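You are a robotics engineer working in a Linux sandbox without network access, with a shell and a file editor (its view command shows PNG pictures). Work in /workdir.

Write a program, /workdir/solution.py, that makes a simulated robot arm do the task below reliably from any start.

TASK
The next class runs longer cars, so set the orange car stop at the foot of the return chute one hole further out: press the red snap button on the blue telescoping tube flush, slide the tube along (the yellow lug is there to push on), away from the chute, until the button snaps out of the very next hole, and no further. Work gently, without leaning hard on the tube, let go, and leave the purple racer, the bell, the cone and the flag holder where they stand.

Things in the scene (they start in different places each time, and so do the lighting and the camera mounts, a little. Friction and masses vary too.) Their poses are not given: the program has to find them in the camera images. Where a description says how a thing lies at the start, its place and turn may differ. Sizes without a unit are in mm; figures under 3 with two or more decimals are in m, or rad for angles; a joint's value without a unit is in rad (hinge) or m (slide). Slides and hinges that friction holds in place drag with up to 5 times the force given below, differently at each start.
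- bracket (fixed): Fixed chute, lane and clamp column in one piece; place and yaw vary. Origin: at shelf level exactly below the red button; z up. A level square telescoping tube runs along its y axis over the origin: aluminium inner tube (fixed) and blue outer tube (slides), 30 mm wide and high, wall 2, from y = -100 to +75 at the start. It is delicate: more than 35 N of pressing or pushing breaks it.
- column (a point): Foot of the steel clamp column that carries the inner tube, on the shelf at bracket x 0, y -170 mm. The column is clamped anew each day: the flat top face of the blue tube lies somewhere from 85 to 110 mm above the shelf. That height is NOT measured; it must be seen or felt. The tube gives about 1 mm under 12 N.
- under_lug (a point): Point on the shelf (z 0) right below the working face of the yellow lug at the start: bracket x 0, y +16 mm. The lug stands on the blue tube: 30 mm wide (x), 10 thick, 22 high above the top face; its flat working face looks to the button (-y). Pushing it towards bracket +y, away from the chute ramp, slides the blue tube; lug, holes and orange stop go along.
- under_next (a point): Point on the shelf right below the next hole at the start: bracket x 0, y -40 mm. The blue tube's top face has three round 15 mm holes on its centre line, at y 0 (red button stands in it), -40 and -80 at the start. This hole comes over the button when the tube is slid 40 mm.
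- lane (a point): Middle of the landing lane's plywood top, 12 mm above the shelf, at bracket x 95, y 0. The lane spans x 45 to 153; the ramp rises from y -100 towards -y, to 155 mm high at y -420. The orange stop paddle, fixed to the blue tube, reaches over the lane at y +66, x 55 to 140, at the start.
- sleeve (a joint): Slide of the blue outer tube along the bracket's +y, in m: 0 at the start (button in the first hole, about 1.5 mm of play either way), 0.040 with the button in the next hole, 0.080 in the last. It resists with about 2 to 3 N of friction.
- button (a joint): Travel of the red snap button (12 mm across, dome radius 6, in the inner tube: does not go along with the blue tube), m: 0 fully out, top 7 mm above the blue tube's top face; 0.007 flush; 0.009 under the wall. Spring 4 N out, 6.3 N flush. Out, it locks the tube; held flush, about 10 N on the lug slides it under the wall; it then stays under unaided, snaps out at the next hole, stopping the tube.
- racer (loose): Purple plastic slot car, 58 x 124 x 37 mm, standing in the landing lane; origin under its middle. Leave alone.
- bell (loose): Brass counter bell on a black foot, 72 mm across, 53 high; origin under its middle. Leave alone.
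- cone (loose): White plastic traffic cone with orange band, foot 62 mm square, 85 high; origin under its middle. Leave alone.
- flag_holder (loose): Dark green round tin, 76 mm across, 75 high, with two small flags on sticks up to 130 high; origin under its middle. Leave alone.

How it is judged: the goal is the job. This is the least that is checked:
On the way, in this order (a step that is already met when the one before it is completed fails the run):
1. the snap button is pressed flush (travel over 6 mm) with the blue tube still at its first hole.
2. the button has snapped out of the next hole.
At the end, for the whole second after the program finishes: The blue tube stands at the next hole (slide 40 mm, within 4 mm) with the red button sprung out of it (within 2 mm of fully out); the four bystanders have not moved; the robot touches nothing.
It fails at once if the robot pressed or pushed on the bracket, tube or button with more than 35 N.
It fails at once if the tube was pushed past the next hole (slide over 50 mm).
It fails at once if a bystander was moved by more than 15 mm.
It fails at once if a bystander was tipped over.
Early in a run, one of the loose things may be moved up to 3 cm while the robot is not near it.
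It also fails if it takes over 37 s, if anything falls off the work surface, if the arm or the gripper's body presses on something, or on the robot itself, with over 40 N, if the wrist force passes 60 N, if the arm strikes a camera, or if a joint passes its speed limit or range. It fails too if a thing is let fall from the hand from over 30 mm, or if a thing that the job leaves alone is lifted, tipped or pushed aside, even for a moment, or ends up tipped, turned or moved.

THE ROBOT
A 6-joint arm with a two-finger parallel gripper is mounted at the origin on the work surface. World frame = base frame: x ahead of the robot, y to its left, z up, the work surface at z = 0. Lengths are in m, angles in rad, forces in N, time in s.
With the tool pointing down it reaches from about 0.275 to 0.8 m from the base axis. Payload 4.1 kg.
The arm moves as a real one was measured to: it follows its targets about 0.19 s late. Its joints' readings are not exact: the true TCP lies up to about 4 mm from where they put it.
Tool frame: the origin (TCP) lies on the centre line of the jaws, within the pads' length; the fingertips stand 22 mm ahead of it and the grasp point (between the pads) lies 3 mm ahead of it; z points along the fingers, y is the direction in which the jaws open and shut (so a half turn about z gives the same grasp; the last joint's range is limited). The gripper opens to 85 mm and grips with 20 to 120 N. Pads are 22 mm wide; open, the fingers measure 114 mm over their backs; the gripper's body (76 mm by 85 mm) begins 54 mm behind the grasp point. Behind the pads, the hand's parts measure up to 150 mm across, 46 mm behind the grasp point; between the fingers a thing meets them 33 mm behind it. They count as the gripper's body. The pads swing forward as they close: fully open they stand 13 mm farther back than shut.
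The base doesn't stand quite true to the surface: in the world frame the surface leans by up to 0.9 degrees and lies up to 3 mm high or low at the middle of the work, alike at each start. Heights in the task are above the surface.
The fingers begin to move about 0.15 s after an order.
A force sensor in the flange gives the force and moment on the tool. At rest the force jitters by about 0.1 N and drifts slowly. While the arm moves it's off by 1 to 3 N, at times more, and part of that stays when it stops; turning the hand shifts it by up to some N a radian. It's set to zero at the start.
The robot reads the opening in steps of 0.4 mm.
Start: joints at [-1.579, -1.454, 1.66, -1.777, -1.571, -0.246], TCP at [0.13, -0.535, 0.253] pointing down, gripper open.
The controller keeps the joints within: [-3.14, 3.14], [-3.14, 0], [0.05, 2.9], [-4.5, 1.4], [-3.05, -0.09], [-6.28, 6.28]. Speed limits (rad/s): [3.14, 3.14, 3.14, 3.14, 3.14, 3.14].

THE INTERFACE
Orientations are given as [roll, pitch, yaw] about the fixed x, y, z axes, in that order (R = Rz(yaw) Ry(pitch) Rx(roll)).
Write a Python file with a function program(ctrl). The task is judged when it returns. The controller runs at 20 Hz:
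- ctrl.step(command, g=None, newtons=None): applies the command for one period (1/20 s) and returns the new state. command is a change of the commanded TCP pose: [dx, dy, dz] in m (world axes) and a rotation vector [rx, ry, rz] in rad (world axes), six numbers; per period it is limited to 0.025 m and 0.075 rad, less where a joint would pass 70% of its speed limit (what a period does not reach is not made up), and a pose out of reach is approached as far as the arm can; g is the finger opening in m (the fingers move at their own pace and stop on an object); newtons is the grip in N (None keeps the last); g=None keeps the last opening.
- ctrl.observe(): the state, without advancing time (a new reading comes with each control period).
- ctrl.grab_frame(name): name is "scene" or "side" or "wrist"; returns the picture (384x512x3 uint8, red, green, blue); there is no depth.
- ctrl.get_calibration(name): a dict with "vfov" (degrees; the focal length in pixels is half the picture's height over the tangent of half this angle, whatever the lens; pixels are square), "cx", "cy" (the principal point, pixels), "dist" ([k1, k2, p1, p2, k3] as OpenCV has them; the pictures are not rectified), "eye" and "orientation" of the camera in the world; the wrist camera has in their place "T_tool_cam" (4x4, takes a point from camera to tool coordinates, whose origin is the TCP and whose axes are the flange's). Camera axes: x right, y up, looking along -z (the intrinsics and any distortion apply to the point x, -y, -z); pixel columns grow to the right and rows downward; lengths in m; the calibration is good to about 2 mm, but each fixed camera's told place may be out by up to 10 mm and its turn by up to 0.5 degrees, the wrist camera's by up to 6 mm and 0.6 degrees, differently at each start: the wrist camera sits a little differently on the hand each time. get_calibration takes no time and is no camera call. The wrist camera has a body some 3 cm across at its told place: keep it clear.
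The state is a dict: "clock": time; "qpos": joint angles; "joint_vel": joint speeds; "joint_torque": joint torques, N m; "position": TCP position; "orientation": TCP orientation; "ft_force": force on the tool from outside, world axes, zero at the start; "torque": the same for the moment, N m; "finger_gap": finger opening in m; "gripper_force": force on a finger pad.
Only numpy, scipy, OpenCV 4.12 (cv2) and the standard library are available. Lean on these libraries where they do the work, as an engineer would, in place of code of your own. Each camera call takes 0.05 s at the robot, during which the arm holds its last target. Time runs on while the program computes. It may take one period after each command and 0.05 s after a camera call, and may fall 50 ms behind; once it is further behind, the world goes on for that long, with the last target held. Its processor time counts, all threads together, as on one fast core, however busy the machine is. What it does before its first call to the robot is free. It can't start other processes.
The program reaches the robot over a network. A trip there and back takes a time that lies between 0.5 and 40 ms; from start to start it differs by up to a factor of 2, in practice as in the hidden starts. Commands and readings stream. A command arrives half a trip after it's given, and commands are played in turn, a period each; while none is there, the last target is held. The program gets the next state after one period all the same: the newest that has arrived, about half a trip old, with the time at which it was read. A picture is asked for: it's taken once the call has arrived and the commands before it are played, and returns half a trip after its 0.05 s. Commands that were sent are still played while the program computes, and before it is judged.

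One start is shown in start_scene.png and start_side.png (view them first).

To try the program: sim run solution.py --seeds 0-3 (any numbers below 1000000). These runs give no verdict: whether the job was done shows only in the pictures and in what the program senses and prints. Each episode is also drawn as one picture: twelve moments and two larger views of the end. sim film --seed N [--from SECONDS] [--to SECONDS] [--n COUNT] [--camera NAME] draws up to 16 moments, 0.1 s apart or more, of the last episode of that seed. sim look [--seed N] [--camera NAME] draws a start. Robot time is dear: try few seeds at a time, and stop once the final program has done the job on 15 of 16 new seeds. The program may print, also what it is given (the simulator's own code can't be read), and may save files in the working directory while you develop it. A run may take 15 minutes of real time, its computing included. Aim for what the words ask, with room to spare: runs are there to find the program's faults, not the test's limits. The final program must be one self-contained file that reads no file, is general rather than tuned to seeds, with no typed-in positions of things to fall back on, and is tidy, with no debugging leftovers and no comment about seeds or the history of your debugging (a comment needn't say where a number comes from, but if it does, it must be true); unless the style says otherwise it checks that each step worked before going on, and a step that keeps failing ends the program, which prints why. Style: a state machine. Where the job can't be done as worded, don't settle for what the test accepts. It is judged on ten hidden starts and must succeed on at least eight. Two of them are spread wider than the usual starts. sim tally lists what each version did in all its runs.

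View /workdir/start_scene.png

View /workdir/start_side.png

```bash
cd /workdir; ls -la; sim --help; nproc; python3 -c "import cv2,scipy,numpy;print(cv2.__version__,scipy.__version__,numpy.__version__)"
```

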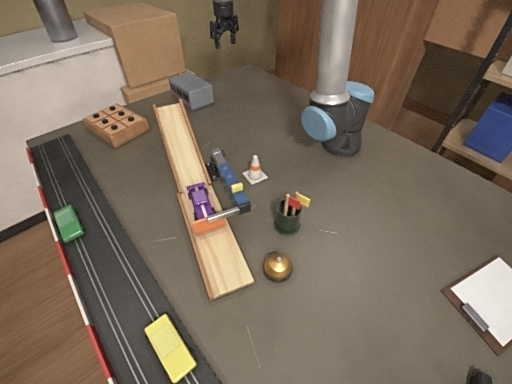

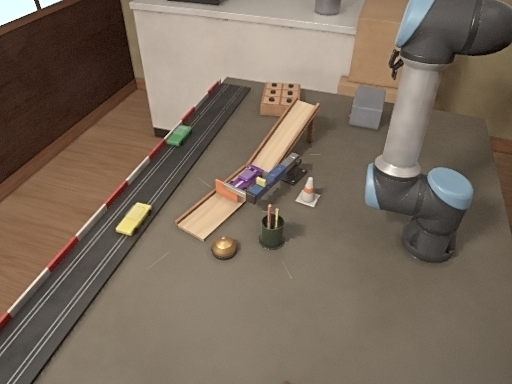

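```text
total 560
drwxr-xr-x  3 agent agent   4096 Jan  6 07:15 .
drwxr-xr-x 23 root  root    4096 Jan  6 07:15 ..
drwxr-xr-x  2 agent agent   4096 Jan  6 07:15 pics
-rw-r--r--  1 agent agent 287185 Jan  1  1970 start_scene.png
-rw-r--r--  1 agent agent 267850 Jan  1  1970 start_side.png
usage: sim [-h] {run,look,film,tally} ...

positional arguments:
  {run,look,film,tally}

options:
  -h, --help            show this help message and exit
4
4.12.0 1.16.1 2.3.5
```

```bash
cd /workdir; for c in run look film tally; do sim $c --help; done; ls pics; sim look --seed 1; sim look --seed 2 --camera wrist; ls pics
```

```text
usage: sim run [-h] [--seeds SEEDS] [--film] program

positional arguments:
  program

options:
  -h, --help     show this help message and exit
  --seeds SEEDS
  --film
usage: sim look [-h] [--seed SEED] [--camera CAMERA]

options:
  -h, --help       show this help message and exit
  --seed SEED
  --camera CAMERA
usage: sim film [-h] [--seed SEED] [--from START] [--to STOP] [--n N]
                [--camera CAMERA]

options:
  -h, --help       show this help message and exit
  --seed SEED
  --from START
  --to STOP
  --n N
  --camera CAMERA
usage: sim tally [-h] [program]

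positional arguments:
  program

options:
  -h, --help  show this help message and exit
picture: /workdir/pics/look_1.png
picture: /workdir/pics/look_2.png
look_1.png
look_2.png
```

View /workdir/pics/look_1.png

View /workdir/pics/look_2.png

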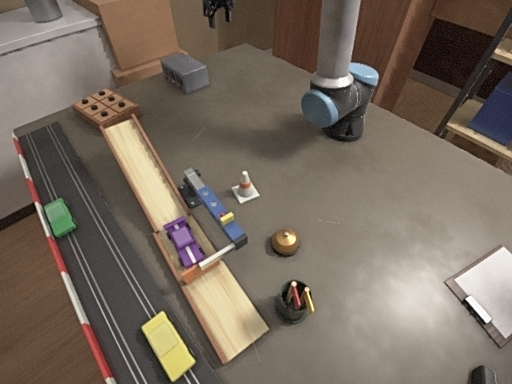

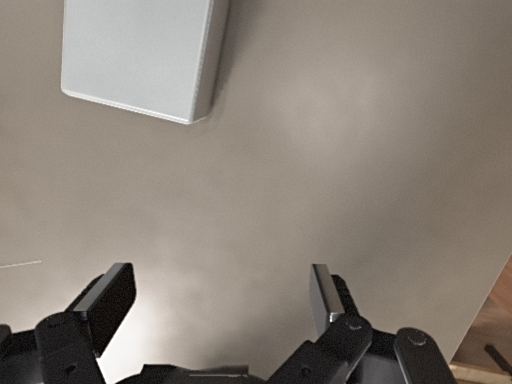

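```bash
cd /workdir; mkdir -p data; cat > probe0.py <<'E'
import numpy as np, pickle, time
def program(ctrl):
    d={}
    s=ctrl.observe(); print(s)
    for n in("scene","side","wrist"):
        d[n]=(ctrl.grab_frame(n),ctrl.get_calibration(n)); print(n,d[n][1])
    for i in range(25):
        s=ctrl.step([0]*6,g=0.0,newtons=40)
        print(round(s['clock'],2),s['finger_gap'],s['gripper_force'],np.round(s['ft_force'],2))
    d['closed']=ctrl.grab_frame('wrist'); d['s']=s
    pickle.dump(d,open('/workdir/data/p0_%d.pkl'%(time.time()*1000),'wb'))
E
sim run probe0.py --seeds 0-1; ls data; for s in 3 4 5 6 7 8; do sim look --seed $s; done
python3 -c "
import cv2,numpy as np
im=[cv2.imread(f'pics/look_{s}.png') for s in range(3,9)]
cv2.imwrite('m.png',np.vstack([np.hstack(im[:3]),np.hstack(im[3:])]))"
```

View /workdir/m.png

```text
seed 0: ran (2.78 s)
  peaks (forces smoothed over 0.04 s; joint_speed as a share of its limit): {'wrist_N': 0.06, 'joint_speed': 0.0}
  printed:
    {'clock': 0.0, 'qpos': array([-1.579104, -1.4535  ,  1.660008, -1.777296, -1.5708  , -0.24612 ]), 'joint_vel': array([ 0.00132865, -0.00055468, -0.00218984, -0.00107777, -0.00169525,
            0.0001186 ]), 'joint_torque': array([-1.93292137e-01, -2.80228950e+01, -2.26814720e+01, -2.52016880e+00,
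           -8.95955177e-03,  2.22398982e-03]), 'position': array([ 0.12956314, -0.53450055,  0.25330186]), 'orientation': array([ 3.14159112e+00,  8.97081708e-06, -1.33298400e+00]), 'ft_force': array([0., 0., 0.]), 'torque': array([-8.29243471e-05, -1.16677206e-03,  7.05792551e-04]), 'gripper_force': 0.0, 'finger_gap': 0.085579}
    scene {'vfov': 74.0, 'cx': 253.19295093451916, 'cy': 190.71853154449596, 'dist': array([-0.05507607,  0.        ,  0.        ,  0.        ,  0.        ]), 'eye': array([0.74684987, 0.37797141, 0.62202533]), 'orientation': array([ 0.66824184, -0.00539039,  2.47680158])}
    side {'vfov': 51.35383700737342, 'cx': 257.31316236814195, 'cy': 192.45309587284459, 'dist': array([-0.05302631,  0.        ,  0.        ,  0.        ,  0.        ]), 'eye': array([0.22995326, 0.8614931 , 0.83516597]), 'orientation': array([ 0.85991925, -0.01061674, -2.81533636])}
    wrist {'vfov': 63.89722348768727, 'cx': 260.04571117187896, 'cy': 196.5104034587345, 'dist': array([-0.00407187,  0.        ,  0.        ,  0.        ,  0.        ]), 'T_tool_cam': array([[-1.32420330e-05,  9.49390078e-01,  3.14099476e-01,
             8.13740145e-02],
           [ 9.99999956e-01, -8.07577926e-05,  2.86255426e-04,
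             2.01259838e-02],
           [ 2.97134042e-04,  3.14099465e-01, -9.49390034e-01,
            -1.21789077e-01],
           [ 0.00000000e+00,  0.00000000e+00,  0.00000000e+00,
             1.00000000e+00]])}
    0.22 0.085579 0.0 [-0.06  0.08 -0.01]
    0.27 0.085579 0.0 [-0.04 -0.14 -0.05]
    0.32 0.085579 0.0 [-0.07 -0.14  0.01]
    0.37 0.081055 0.0 [-0.11 -0.25 -0.21]
    0.42 0.074269 0.0 [-0.26 -0.04 -0.08]
    0.47 0.067483 0.0 [-0.2   0.03  0.14]
    0.52 0.06032 0.0 [ 0.24 -0.19 -0.04]
    0.57 0.05278 0.0 [-0.11 -0.4  -0.09]
    0.62 0.04524 0.0 [ 0.11 -0.21  0.2 ]
    0.67 0.037323 0.0 [-0.22  0.12  0.07]
    0.72 0.029406 0.0 [-0.01  0.06  0.08]
    0.77 0.021489 0.0 [-0.14 -0.12 -0.06]
    0.82 0.013572 0.0 [-0.1  -0.37 -0.14]
    0.87 0.006032 0.0 [-0.01 -0.06 -0.27]
    0.92 0.000377 0.0 [0.12 0.19 0.11]
    0.97 0.0 0.0 [-0.1  -0.35  0.13]
    1.02 0.0 0.0 [-0.2  -0.27 -0.19]
    1.07 0.0 0.0 [-0.02  0.04  0.09]
    1.12 0.0 0.0 [-0.12  0.21 -0.02]
    1.17 0.0 0.0 [-0.06  0.14 -0.2 ]
    1.22 0.0 0.0 [-0.05  0.02 -0.02]
    1.27 0.0 0.0 [ 0.22  0.14 -0.34]
    1.32 0.0 0.0 [-0.   -0.1  -0.18]
    1.37 0.0 0.0 [-0.26  0.4   0.17]
    1.42 0.0 0.0 [0.01 0.09 0.09]
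seed 1: ran (2.78 s)
  peaks (forces smoothed over 0.04 s; joint_speed as a share of its limit): {'wrist_N': 0.06, 'joint_speed': 0.0}
  printed:
    {'clock': 0.0, 'qpos': array([-1.579104, -1.4535  ,  1.659996, -1.777308, -1.5708  , -0.246096]), 'joint_vel': array([-0.00025178,  0.00055942, -0.00185276, -0.00022171,  0.00270261,
            0.00211274]), 'joint_torque': array([-1.92090217e-01, -2.80301630e+01, -2.26787288e+01, -2.51934569e+00,
           -2.83483563e-03,  5.16836477e-03]), 'position': array([ 0.12956308, -0.53450754,  0.25330886]), 'orientation': array([ 3.14158527e+00, -1.43061213e-05, -1.33300800e+00]), 'ft_force': array([0., 0., 0.]), 'torque': array([0.01352355, 0.00901518, 0.00509582]), 'gripper_force': 0.0, 'finger_gap': 0.085579}
    scene {'vfov': 74.0, 'cx': 253.19295093451916, 'cy': 190.71853154449596, 'dist': array([-0.05507607,  0.        ,  0.        ,  0.        ,  0.        ]), 'eye': array([0.75166407, 0.35773645, 0.57984705]), 'orientation': array([ 6.71480306e-01, -8.25377923e-04,  2.42307911e+00])}
    side {'vfov': 51.35383700737342, 'cx': 257.31316236814195, 'cy': 192.45309587284459, 'dist': array([-0.05302631,  0.        ,  0.        ,  0.        ,  0.        ]), 'eye': array([0.22952903, 0.87540253, 0.85006588]), 'orientation': array([ 0.85473086,  0.02153235, -2.84850627])}
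    wrist {'vfov': 63.89722348768727, 'cx': 260.04571117187896, 'cy': 196.5104034587345, 'dist': array([-0.00407187,  0.        ,  0.        ,  0.        ,  0.        ]), 'T_tool_cam': array([[-1.32420330e-05,  9.49390078e-01,  3.14099476e-01,
             8.13731250e-02],
           [ 9.99999956e-01, -8.07577926e-05,  2.86255426e-04,
             2.01333369e-02],
           [ 2.97134042e-04,  3.14099465e-01, -9.49390034e-01,
            -1.21787199e-01],
           [ 0.00000000e+00,  0.00000000e+00,  0.00000000e+00,
             1.00000000e+00]])}
    0.22 0.085579 0.0 [0.03 0.09 0.24]
    0.27 0.085579 0.0 [-0.09  0.09  0.01]
    0.32 0.085579 0.0 [-0.02  0.02  0.1 ]
    0.37 0.081055 0.0 [ 0.31 -0.04 -0.01]
    0.42 0.074269 0.0 [ 0.34  0.39 -0.22]
    0.47 0.067483 0.0 [-0.02  0.29  0.24]
    0.52 0.06032 0.0 [-0.35  0.15 -0.08]
    0.57 0.05278 0.0 [0.08 0.14 0.09]
    0.62 0.04524 0.0 [ 0.01 -0.07  0.11]
    0.67 0.037323 0.0 [-0.24  0.18  0.06]
    0.72 0.029406 0.0 [-0.08 -0.01  0.13]
    0.77 0.021489 0.0 [0.13 0.19 0.15]
    0.82 0.013572 0.0 [-0.13  0.25 -0.09]
    0.87 0.006032 0.0 [0.09 0.01 0.16]
    0.92 0.000377 0.0 [ 0.06 -0.17  0.09]
    0.97 0.0 0.0 [-0.09  0.23  0.07]
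    1.02 0.0 0.0 [0.08 0.17 0.15]
    1.07 0.0 0.0 [ 0.1   0.07 -0.  ]
    1.12 0.0 0.0 [0.09 0.07 0.08]
    1.17 0.0 0.0 [-0.25  0.37  0.09]
    1.22 0.0 0.0 [-0.08 -0.09  0.08]
    1.27 0.0 0.0 [-0.11 -0.14  0.45]
    1.32 0.0 0.0 [-0.06 -0.07  0.  ]
    1.37 0.0 0.0 [-0.28 -0.05  0.17]
    1.42 0.0 0.0 [ 0.04  0.16 -0.11]
seed 0 drawn, picture: /workdir/pics/film_2_0.png
seed 1 drawn, picture: /workdir/pics/film_2_1.png
2 run
p0_1799219829227.pkl
p0_1799219831110.pkl
picture: /workdir/pics/look_3.png
picture: /workdir/pics/look_4.png
picture: /workdir/pics/look_5.png
picture: /workdir/pics/look_6.png
picture: /workdir/pics/look_7.png
picture: /workdir/pics/look_8.png
```

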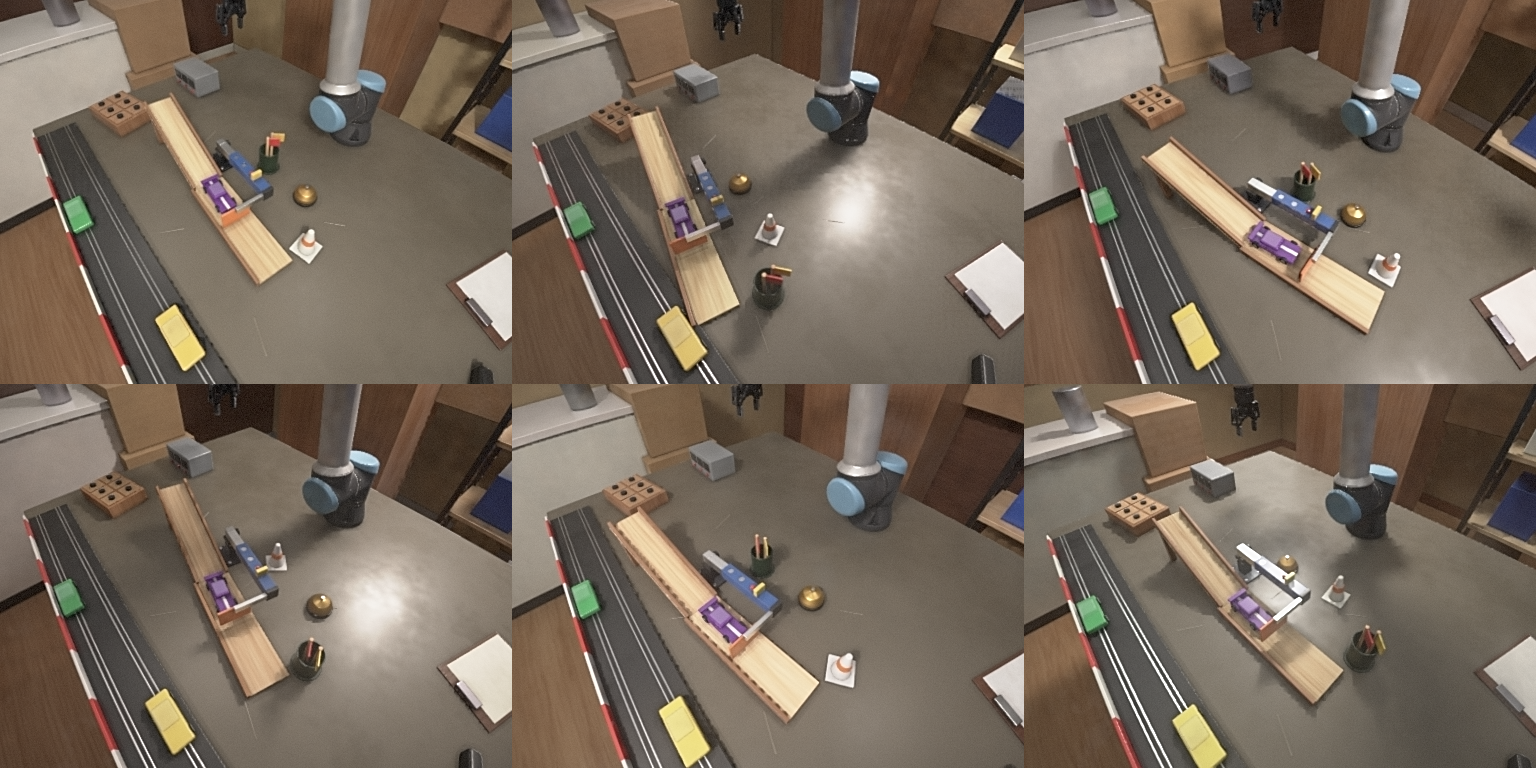

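```bash
cd /workdir; for s in 3 4 5 6 7 8; do cp pics/look_$s.png data/scene_$s.png; sim look --seed $s --camera side >/dev/null; cp pics/look_$s.png data/side_$s.png; done
python3 -c "
import cv2,numpy as np
a=[cv2.resize(cv2.imread(f'data/scene_{s}.png')[120:270,170:340],None,fx=3,fy=3,interpolation=cv2.INTER_CUBIC) for s in (3,6,8)]
b=[cv2.resize(cv2.imread(f'data/side_{s}.png')[110:260,180:350],None,fx=3,fy=3,interpolation=cv2.INTER_CUBIC) for s in (3,6,8)]
cv2.imwrite('m.png',np.vstack([np.hstack(a),np.hstack(b)]))
import pickle,glob
im=[]
for f in sorted(glob.glob('data/p0*')):
  d=pickle.load(open(f,'rb')); im.append(np.hstack([d['wrist'][0],d['closed']])[...,::-1])
cv2.imwrite('m2.png',np.vstack(im))
"
```

View /workdir/m.png

View /workdir/m2.png

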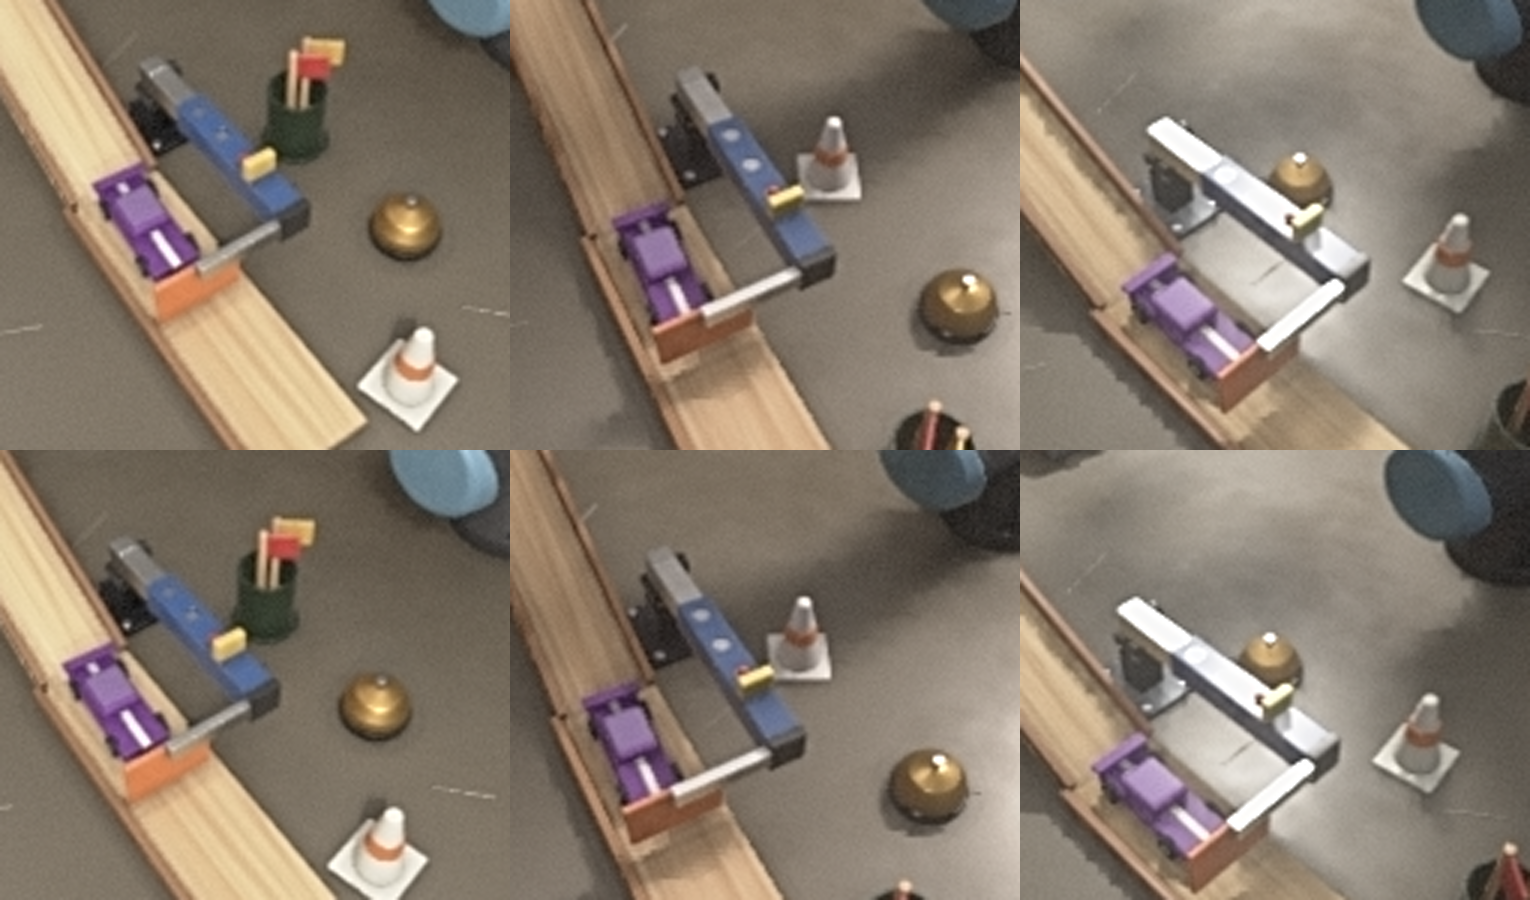

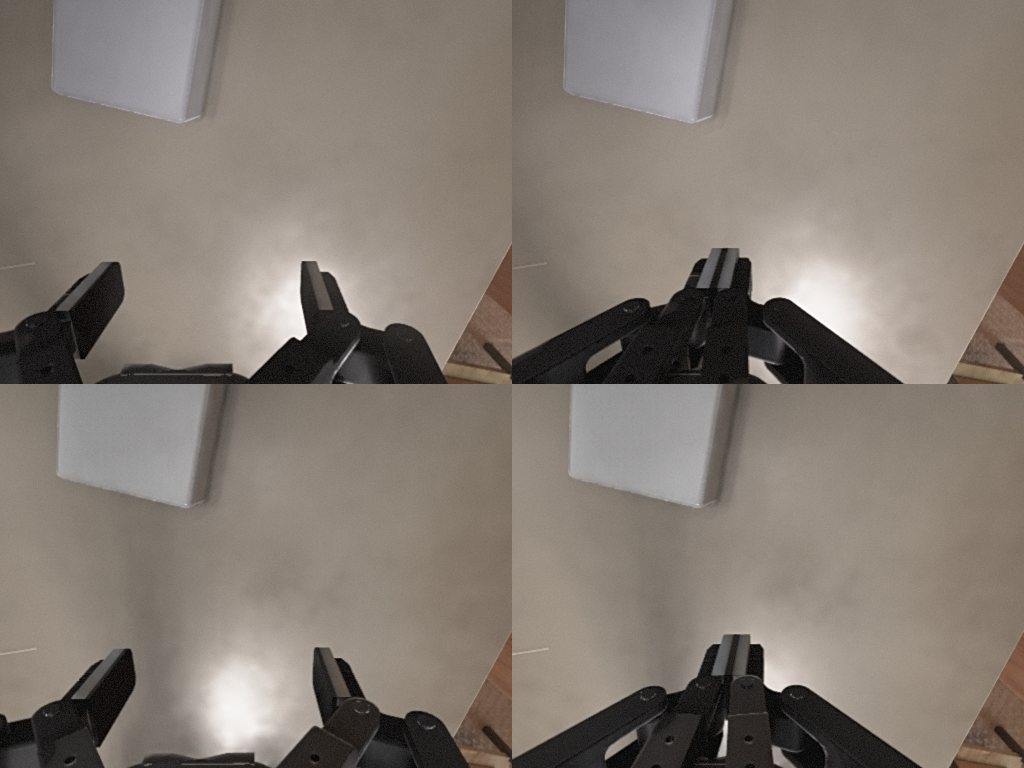

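```bash
cd /workdir; sim look --seed 8 --camera side; ls -la pics
```

```text
picture: /workdir/pics/look_15.png
total 6260
drwxr-xr-x 2 agent agent    4096 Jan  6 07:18 .
drwxr-xr-x 4 agent agent    4096 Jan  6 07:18 ..
-rw-r--r-- 1 agent agent 1098044 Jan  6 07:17 film_2_0.png
-rw-r--r-- 1 agent agent 1101074 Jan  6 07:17 film_2_1.png
-rw-r--r-- 1 agent agent  298478 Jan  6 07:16 look_1.png
-rw-r--r-- 1 agent agent  265312 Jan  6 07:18 look_10.png
-rw-r--r-- 1 agent agent  260285 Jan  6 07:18 look_11.png
-rw-r--r-- 1 agent agent  272672 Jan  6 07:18 look_12.png
-rw-r--r-- 1 agent agent  263918 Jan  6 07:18 look_13.png
-rw-r--r-- 1 agent agent  270321 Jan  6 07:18 look_14.png
-rw-r--r-- 1 agent agent  270321 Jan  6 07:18 look_15.png
-rw-r--r-- 1 agent agent  238506 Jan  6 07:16 look_2.png
-rw-r--r-- 1 agent agent  287712 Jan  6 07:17 look_3.png
-rw-r--r-- 1 agent agent  295193 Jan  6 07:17 look_4.png
-rw-r--r-- 1 agent agent  299471 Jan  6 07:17 look_5.png
-rw-r--r-- 1 agent agent  295127 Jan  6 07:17 look_6.png
-rw-r--r-- 1 agent agent  290672 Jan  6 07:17 look_7.png
-rw-r--r-- 1 agent agent  297300 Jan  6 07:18 look_8.png
-rw-r--r-- 1 agent agent  266145 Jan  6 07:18 look_9.png
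```

```bash
cd /workdir; for s in 3 4 5 6 7 8; do cp pics/look_$((s+6)).png data/side_$s.png; done
python3 -c "
import cv2,numpy as np
b=[cv2.resize(cv2.imread(f'data/side_{s}.png')[110:260,180:350],None,fx=3,fy=3,interpolation=cv2.INTER_CUBIC) for s in range(3,9)]
cv2.imwrite('m.png',np.vstack([np.hstack(b[:3]),np.hstack(b[3:])]))
for s,pts in ((3,dict(lug=(260,165),blue=(225,135),blue2=(280,200),pad=(195,295),wood=(270,370),car=(140,235),bell=(400,225),rail=(100,260))),(6,dict(lug=(275,200),blue=(290,230),pad=(190,335),wood=(240,400),car=(160,280))),(8,dict(lug=(290,222),pad=(235,375),wood=(330,420),car=(165,310),bs=(250,215)))):
  h=cv2.cvtColor(cv2.imread(f'data/scene_{s}.png'),cv2.COLOR_BGR2HSV)
  print({k:h[120+v[1]//3,170+v[0]//3].tolist() for k,v in pts.items()})
"
```

View /workdir/m.png

```text
{'lug': [22, 128, 205], 'blue': [110, 71, 158], 'blue2': [110, 113, 153], 'pad': [11, 152, 216], 'wood': [19, 81, 231], 'car': [141, 133, 128], 'bell': [19, 108, 245], 'rail': [14, 95, 166]}
{'lug': [23, 89, 233], 'blue': [112, 78, 141], 'pad': [10, 145, 120], 'wood': [15, 92, 205], 'car': [153, 33, 164]}
{'lug': [26, 83, 113], 'pad': [11, 102, 130], 'wood': [18, 72, 164], 'car': [139, 51, 201], 'bs': [120, 1, 252]}
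```

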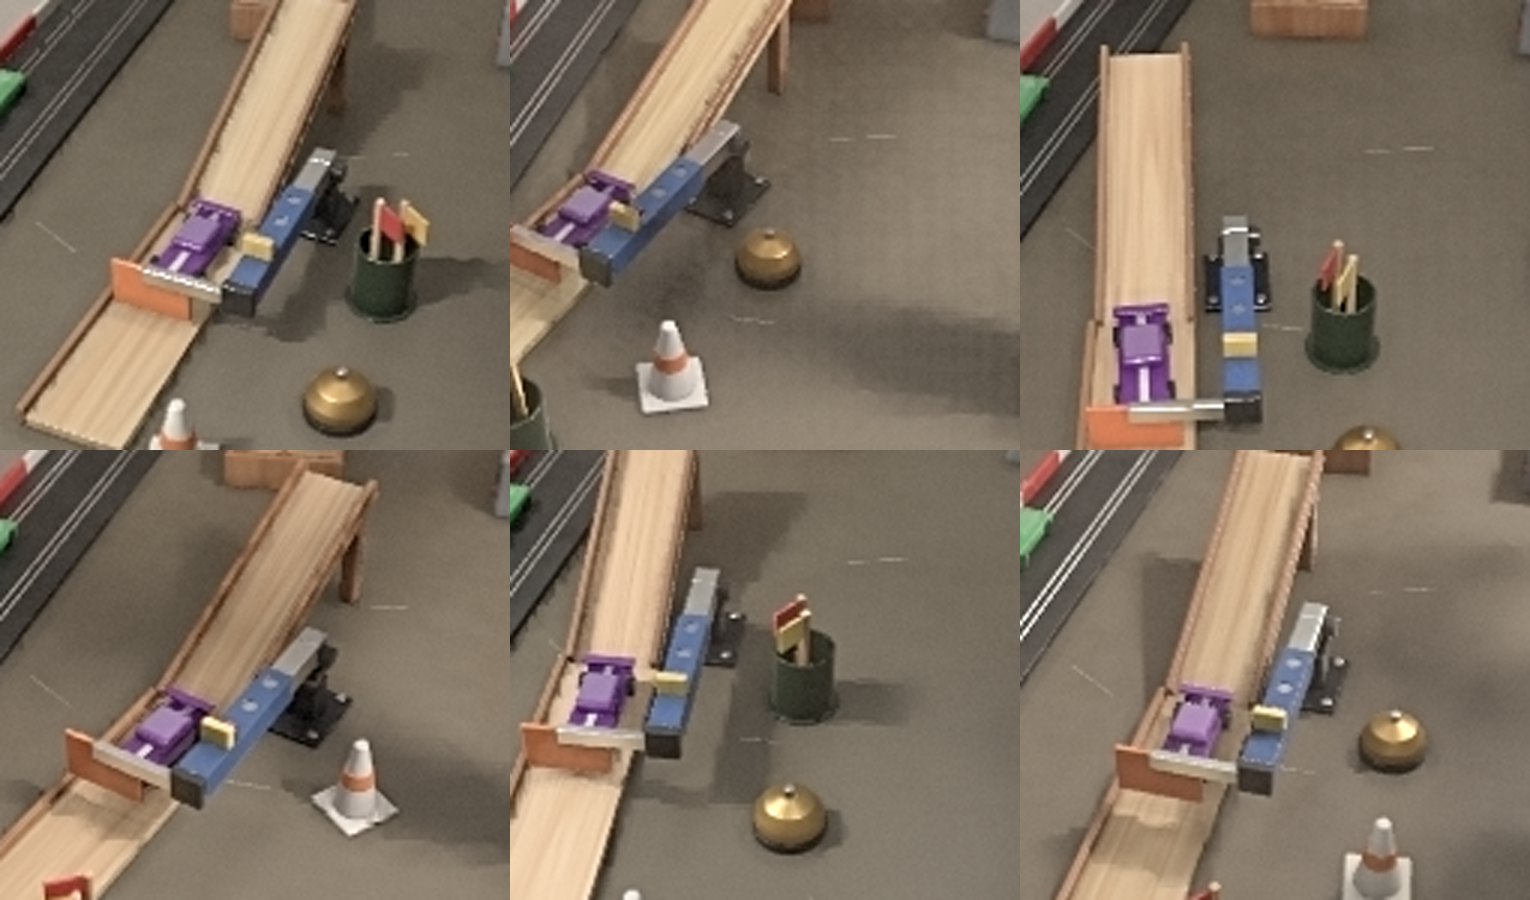

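```bash
cd /workdir; cat > common.py <<'E'
import cv2
import numpy as np
from scipy.spatial.transform import Rotation
cv2.setNumThreads(1)
DT=0.05
FLIP = np.diag([1.0, -1.0, -1.0])
class Camera:
    def __init__(self, cal, rot, eye):
        f = 192 / np.tan(np.radians(cal["vfov"]) / 2)
        self.K = np.array([[f, 0, cal["cx"]], [0, f, cal["cy"]], [0, 0, 1]])
        self.dist = np.asarray(cal["dist"], float)
        self.rot, self.eye = rot @ FLIP, np.asarray(eye, float)
    def project(self, pts):
        p = (np.asarray(pts) - self.eye) @ self.rot
        x, y = p[..., 0] / p[..., 2], p[..., 1] / p[..., 2]
        k1, k2, p1, p2, k3 = self.dist
        r2 = np.minimum(x * x + y * y, 2.5)
        k = 1 + r2 * (k1 + r2 * (k2 + r2 * k3))
        u = x * k + 2 * p1 * x * y + p2 * (r2 + 2 * x * x)
        v = y * k + 2 * p2 * x * y + p1 * (r2 + 2 * y * y)
        return np.stack([u, v], -1) * self.K[0, 0] + self.K[:2, 2]
def rotm(rpy): return Rotation.from_euler("xyz", rpy).as_matrix()
def colour_masks(img):
    hsv = cv2.cvtColor(img, cv2.COLOR_RGB2HSV)
    R=lambda a,b:(cv2.inRange(hsv,a,b)>0).astype(np.float32)
    return dict(blue=R((105,50,45),(122,255,255)),purple=R((128,45,45),(155,255,255)),yellow=R((20,75,90),(32,255,255)))
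def coarse(views):
    cell=0.005
    xs,ys=np.arange(0.15,0.9,cell),np.arange(-0.5,0.5,cell)
    gx,gy=np.meshgrid(xs,ys)
    maps={}
    for img,cam in views:
        m=colour_masks(img)
        for c,z in (("blue",0.095),("yellow",0.11),("purple",0.035)):
            uv=cam.project(np.stack([gx,gy,np.full_like(gx,z)],-1)).astype(np.float32)
            maps[c]=maps.get(c,0)+cv2.remap(m[c],uv,None,cv2.INTER_LINEAR)/len(views)
    k=np.arange(-30,31)*cell
    kx,ky=np.meshgrid(k,k)
    best=(-1,)
    for yaw in np.radians(np.arange(-180,180,5)):
        x=kx*np.cos(yaw)+ky*np.sin(yaw); y=-kx*np.sin(yaw)+ky*np.cos(yaw)
        def box(c,x0,x1,y0,y1):
            b=((x>x0)&(x<x1)&(y>y0)&(y<y1)).astype(np.float32)
            return cv2.filter2D(maps[c],-1,b/b.sum(),borderType=cv2.BORDER_CONSTANT)
        b=box("blue",-.018,.018,-.1,.075); p=box("purple",.065,.125,-.09,.05); l=box("yellow",-.02,.02,.005,.037)
        s=np.sqrt(np.maximum(b*p,0))*(1+0.5*l)+0.5*b*(p>0.1)
        i=np.unravel_index(s.argmax(),s.shape)
        if s[i]>best[0]: best=(s[i],gx[i],gy[i],yaw,b[i],p[i],l[i])
    return best
E
cat > /tmp/body.py <<'E'
import pickle,time
def program(ctrl):
    s=ctrl.observe(); P=s['position'].copy(); Rc=Rotation.from_euler('xyz',s['orientation'])
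    d={'w':[]}; views=[]
    for n in("scene","side"):
        c=ctrl.get_calibration(n); im=ctrl.grab_frame(n); d[n]=(im,c); views.append((im,Camera(c,rotm(c['orientation']),c['eye'])))
    d['cal']=ctrl.get_calibration('wrist')
    def snap(): 
        im=ctrl.grab_frame('wrist'); d['w'].append((im,ctrl.observe()))
    snap()
    t=ctrl.observe()['clock']; b=coarse(views); print(np.round(b,3), ctrl.step([0]*6)['clock']-t); d['b']=b
    def move(p,yaw,T,g=None):
        nonlocal P,Rc
        Rt=Rotation.from_euler('xyz',[np.pi,0,yaw-np.pi/2]); rv=(Rt*Rc.inv()).as_rotvec(); n=int(T/DT)
        u=np.linspace(0,1,n+1); w=np.diff(u*u*(3-2*u))
        for a in w: s=ctrl.step(np.r_[(p-P)*a,rv*a],g=g,newtons=60)
        P=np.array(p); Rc=Rt
        for i in range(10):
            s=ctrl.step([0]*6)
            if i in(3,5,7,9): print(i,np.round((s['position']-P)*1000,2),np.round(s['ft_force'],1))
    x,y,yaw=b[1:4]; ey=np.array([-np.sin(yaw),np.cos(yaw),0]); ex=np.array([np.cos(yaw),np.sin(yaw),0])
    move(np.array([x,y,0.24]),yaw,2.4); snap()
    move(np.array([x,y,0.17])+0.03*ey,yaw,0.8); snap()
    move(np.array([x,y,0.17])+0.03*ey,yaw,0.4,g=0.0); snap()
    move(np.array([x,y,0.17]),yaw,0.6); snap()
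    pickle.dump(d,open('/workdir/data/p1_%d.pkl'%(time.time()*1000),'wb'))
E
cat common.py /tmp/body.py > probe1.py
python3 -c "
from common import *
import pickle,glob,time
for f in sorted(glob.glob('data/p0*')):
  d=pickle.load(open(f,'rb')); t=time.time()
  print(coarse([(d[n][0],Camera(d[n][1],rotm(d[n][1]['orientation']),d[n][1]['eye'])) for n in('scene','side')]),time.time()-t)
"
```

```text
(np.float32(0.99137414), np.float64(0.5900000000000004), np.float64(0.0700000000000005), np.float64(0.0), np.float32(0.5672597), np.float32(0.6057762), np.float32(0.41467866)) 2.5033912658691406
(np.float32(0.9116844), np.float64(0.4900000000000003), np.float64(0.05000000000000049), np.float64(0.2617993877991494), np.float32(0.5449551), np.float32(0.52194077), np.float32(0.3970684)) 2.3427412509918213
```

```bash
cd /workdir; python3 - <<'E'
s=open('common.py').read()
i=s.index("    k=np.arange(-30,31)")
s=s[:i]+'''    maps={c:cv2.GaussianBlur(m,(0,0),1.5) for c,m in maps.items()}
    near=cv2.dilate(maps["purple"],np.ones((45,45)))>0.3
    near&=cv2.dilate(maps["blue"],np.ones((7,7)))>0.15
    ox,oy=gx[near][:,None,None],gy[near][:,None,None]
    yaws=np.radians(np.arange(-180,180,4))
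    c,s=np.cos(yaws)[:,None],np.sin(yaws)[:,None]
    def cover(col,x,y):
        y=np.asarray(y)
        j=np.rint((ox+c*x-s*y-xs[0])/cell).astype(int).clip(0,len(xs)-1)
        i=np.rint((oy+s*x+c*y-ys[0])/cell).astype(int).clip(0,len(ys)-1)
        return maps[col][i,j].mean(-1)
    b=cover("blue",0,[-.095,-.075,-.055,-.035,-.015,.045,.06]); p=cover("purple",.095,[-.06,-.03,0,.03]); l=cover("yellow",0,[.021])
    sc=b*(1+np.minimum(p,0.4)/0.4)+0.3*l
    i,j=np.unravel_index(sc.argmax(),sc.shape)
    return sc[i,j],ox[i,0,0],oy[i,0,0],yaws[j],b[i,j],p[i,j],l[i,j]
'''
open('common.py','w').write(s)
E
cat common.py /tmp/body.py > probe1.py
python3 -c "
from common import *
import pickle,glob,time
for f in sorted(glob.glob('data/p0*')):
  d=pickle.load(open(f,'rb')); t=time.time()
  print(np.round(coarse([(d[n][0],Camera(d[n][1],rotm(d[n][1]['orientation']),d[n][1]['eye'])) for n in('scene','side')]),3),time.time()-t)
" && sim run probe1.py --seeds 5-8
python3 -c "
import pickle,glob,cv2,numpy as np
im=[]
for f in sorted(glob.glob('data/p1*')):
  d=pickle.load(open(f,'rb')); im.append(np.hstack([d['w'][i][0] for i in (1,2,4)])[...,::-1])
cv2.imwrite('m2.png',np.vstack(im))
"
```

View /workdir/m2.png

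```text
[ 1.664  0.59   0.075 -0.07   0.743  0.731  0.594] 0.10425543785095215
[1.707 0.49  0.05  0.279 0.779 0.715 0.498] 0.07147002220153809
seed 5: ran (7.89 s)
  peaks (forces smoothed over 0.04 s; joint_speed as a share of its limit): {'wrist_N': 0.89, 'joint_speed': 0.42}
  printed:
    [1.723 0.48  0.135 0.349 0.797 0.657 0.43 ] 0.05000000000000002
    3 [-1.18 -2.37  0.08] [ 0.1 -0.8 -0.1]
    5 [-0.43 -0.83 -0.01] [-0.7 -0.4  0. ]
    7 [-0.16 -0.29 -0.01] [ 0.5 -0.6 -0.1]
    9 [-0.05 -0.1   0.  ] [ 0.  -0.2 -0.2]
    3 [ 0.22 -0.69  1.65] [-0.1 -0.8 -0.5]
    5 [ 0.06 -0.24  0.57] [ 0.4 -0.6  0.1]
    7 [ 0.02 -0.09  0.2 ] [ 0.2 -0.5  0.6]
    9 [ 0.01 -0.03  0.07] [ 0.1 -0.8  0.3]
    3 [-0.01 -0.01 -0.  ] [ 0.2 -0.8  0.5]
    5 [-0.   -0.01  0.  ] [ 0.1 -0.7  0.6]
    7 [ 0.   -0.    0.01] [ 0.4 -1.1  0.2]
    9 [-0.01  0.    0.01] [ 0.5 -0.7  0.6]
    3 [-0.44  1.25 -0.01] [-0.2 -0.6 -0.1]
    5 [-0.15  0.43 -0.  ] [-0.3 -0.1 -0.1]
    7 [-0.06  0.15  0.01] [ 0.1 -0.1 -0.2]
    9 [-0.03  0.06 -0.01] [-0.1  0.1 -0.1]
seed 6: ran (7.92 s, 0.07 s of it while the program computed)
  peaks (forces smoothed over 0.04 s; joint_speed as a share of its limit): {'wrist_N': 0.79, 'joint_speed': 0.45}
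  printed:
    [ 1.647  0.475  0.05  -0.279  0.75   0.765  0.49 ] 0.11670000000000003
    3 [-1.16 -2.05  0.07] [ 1.5 -1.7 -0. ]
    5 [-0.41 -0.71 -0.  ] [ 1.8 -1.7 -0.2]
    7 [-0.14 -0.25 -0.01] [ 1.5 -1.4  0.2]
    9 [-0.04 -0.09 -0.  ] [ 2.3 -1.6  0. ]
    3 [-0.24 -0.7   1.65] [ 2.1 -1.2 -0.1]
    5 [-0.09 -0.23  0.57] [ 1.4 -1.3  0.3]
    7 [-0.03 -0.07  0.18] [ 1.5 -1.2  0.3]
    9 [-0.01 -0.02  0.06] [ 1.5 -1.6  0.1]
    3 [ 0.  0. -0.] [ 1.4 -1.8 -0.1]
    5 [ 0.    0.01 -0.  ] [ 1.6 -1.8 -0.1]
    7 [ 0.01  0.01 -0.01] [ 1.4 -1.8 -0.1]
    9 [ 0.    0.   -0.01] [ 1.3 -1.8  0.3]
    3 [0.4  1.27 0.01] [ 1.3 -0.9  0.8]
    5 [ 0.14  0.45 -0.  ] [ 1.5 -0.9  0.1]
    7 [0.06 0.16 0.  ] [ 1.3 -1.2 -0. ]
    9 [0.02 0.06 0.01] [ 1.1 -1.  -0. ]
seed 7: ran (7.92 s, 0.06 s of it while the program computed)
  peaks (forces smoothed over 0.04 s; joint_speed as a share of its limit): {'wrist_N': 0.85, 'joint_speed': 0.35}
  printed:
    [1.799 0.55  0.055 0.279 0.82  0.616 0.529] 0.10830000000000004
    3 [-1.4  -2.06  0.04] [0.2 0.3 0.2]
    5 [-0.51 -0.71 -0.02] [-0.1 -0.1  0.1]
    7 [-0.18 -0.24 -0.02] [ 0.2 -0.   0.2]
    9 [-0.06 -0.07 -0.02] [-0.1  0.  -0. ]
    3 [ 0.18 -0.68  1.63] [-0.4 -0.6 -0. ]
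    5 [ 0.05 -0.23  0.56] [-0.3 -0.4  0.3]
    7 [ 0.02 -0.08  0.2 ] [-0.5 -0.3  0.3]
    9 [ 0.01 -0.02  0.07] [ 0.3 -0.2  0.2]
    3 [ 0.    0.   -0.01] [-0.1 -0.4  0.3]
    5 [ 0.    0.01 -0.  ] [-0.  -0.4  0.5]
    7 [ 0.01  0.01 -0.01] [-0.5 -0.4  0.4]
    9 [0. 0. 0.] [-0.2 -0.1  0.7]
    3 [-0.35  1.27 -0.02] [0.1 0.6 0.3]
    5 [-0.12  0.44 -0.02] [-0.6  0.6  0.6]
    7 [-0.04  0.16 -0.01] [-0.6  0.3  0.4]
    9 [-0.01  0.06 -0.01] [-0.2  0.6  0.6]
seed 8: ran (7.87 s)
  peaks (forces smoothed over 0.04 s; joint_speed as a share of its limit): {'wrist_N': 0.77, 'joint_speed': 0.37}
  printed:
    [0.68  0.475 0.025 0.    0.309 0.64  0.21 ] 0.05000000000000002
    3 [-1.16 -1.95  0.05] [-1.1  1.   0. ]
    5 [-0.42 -0.68 -0.01] [-0.9  1.  -0.4]
    7 [-0.15 -0.23 -0.01] [-0.5  0.8 -0.8]
    9 [-0.05 -0.08 -0.01] [-0.7  0.9 -0.3]
    3 [-0.03 -0.72  1.64] [-1.   1.2 -0.4]
    5 [-0.02 -0.25  0.57] [-1.   1.6  0.1]
    7 [-0.01 -0.09  0.18] [-0.7  1.3 -0. ]
    9 [-0.01 -0.03  0.06] [-1.1  1.4 -0. ]
    3 [ 0.    0.   -0.01] [-0.8  1.6  0.1]
    5 [-0.01  0.01 -0.02] [-0.7  1.5  0.2]
    7 [-0.    0.   -0.01] [-0.7  1.6 -0. ]
    9 [0. 0. 0.] [-1.   1.5  0.1]
    3 [ 0.02  1.33 -0.01] [-0.4  1.3 -0.1]
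    5 [ 0.01  0.46 -0.01] [-0.4  1.3  0. ]
    7 [-0.    0.17 -0.01] [-0.4  1.4 -0.3]
    9 [ 0.    0.06 -0.  ] [-0.3  1.4 -0.1]
seed 5 drawn, picture: /workdir/pics/film_6_5.png
seed 6 drawn, picture: /workdir/pics/film_6_6.png
seed 7 drawn, picture: /workdir/pics/film_6_7.png
seed 8 drawn, picture: /workdir/pics/film_6_8.png
4 run
```

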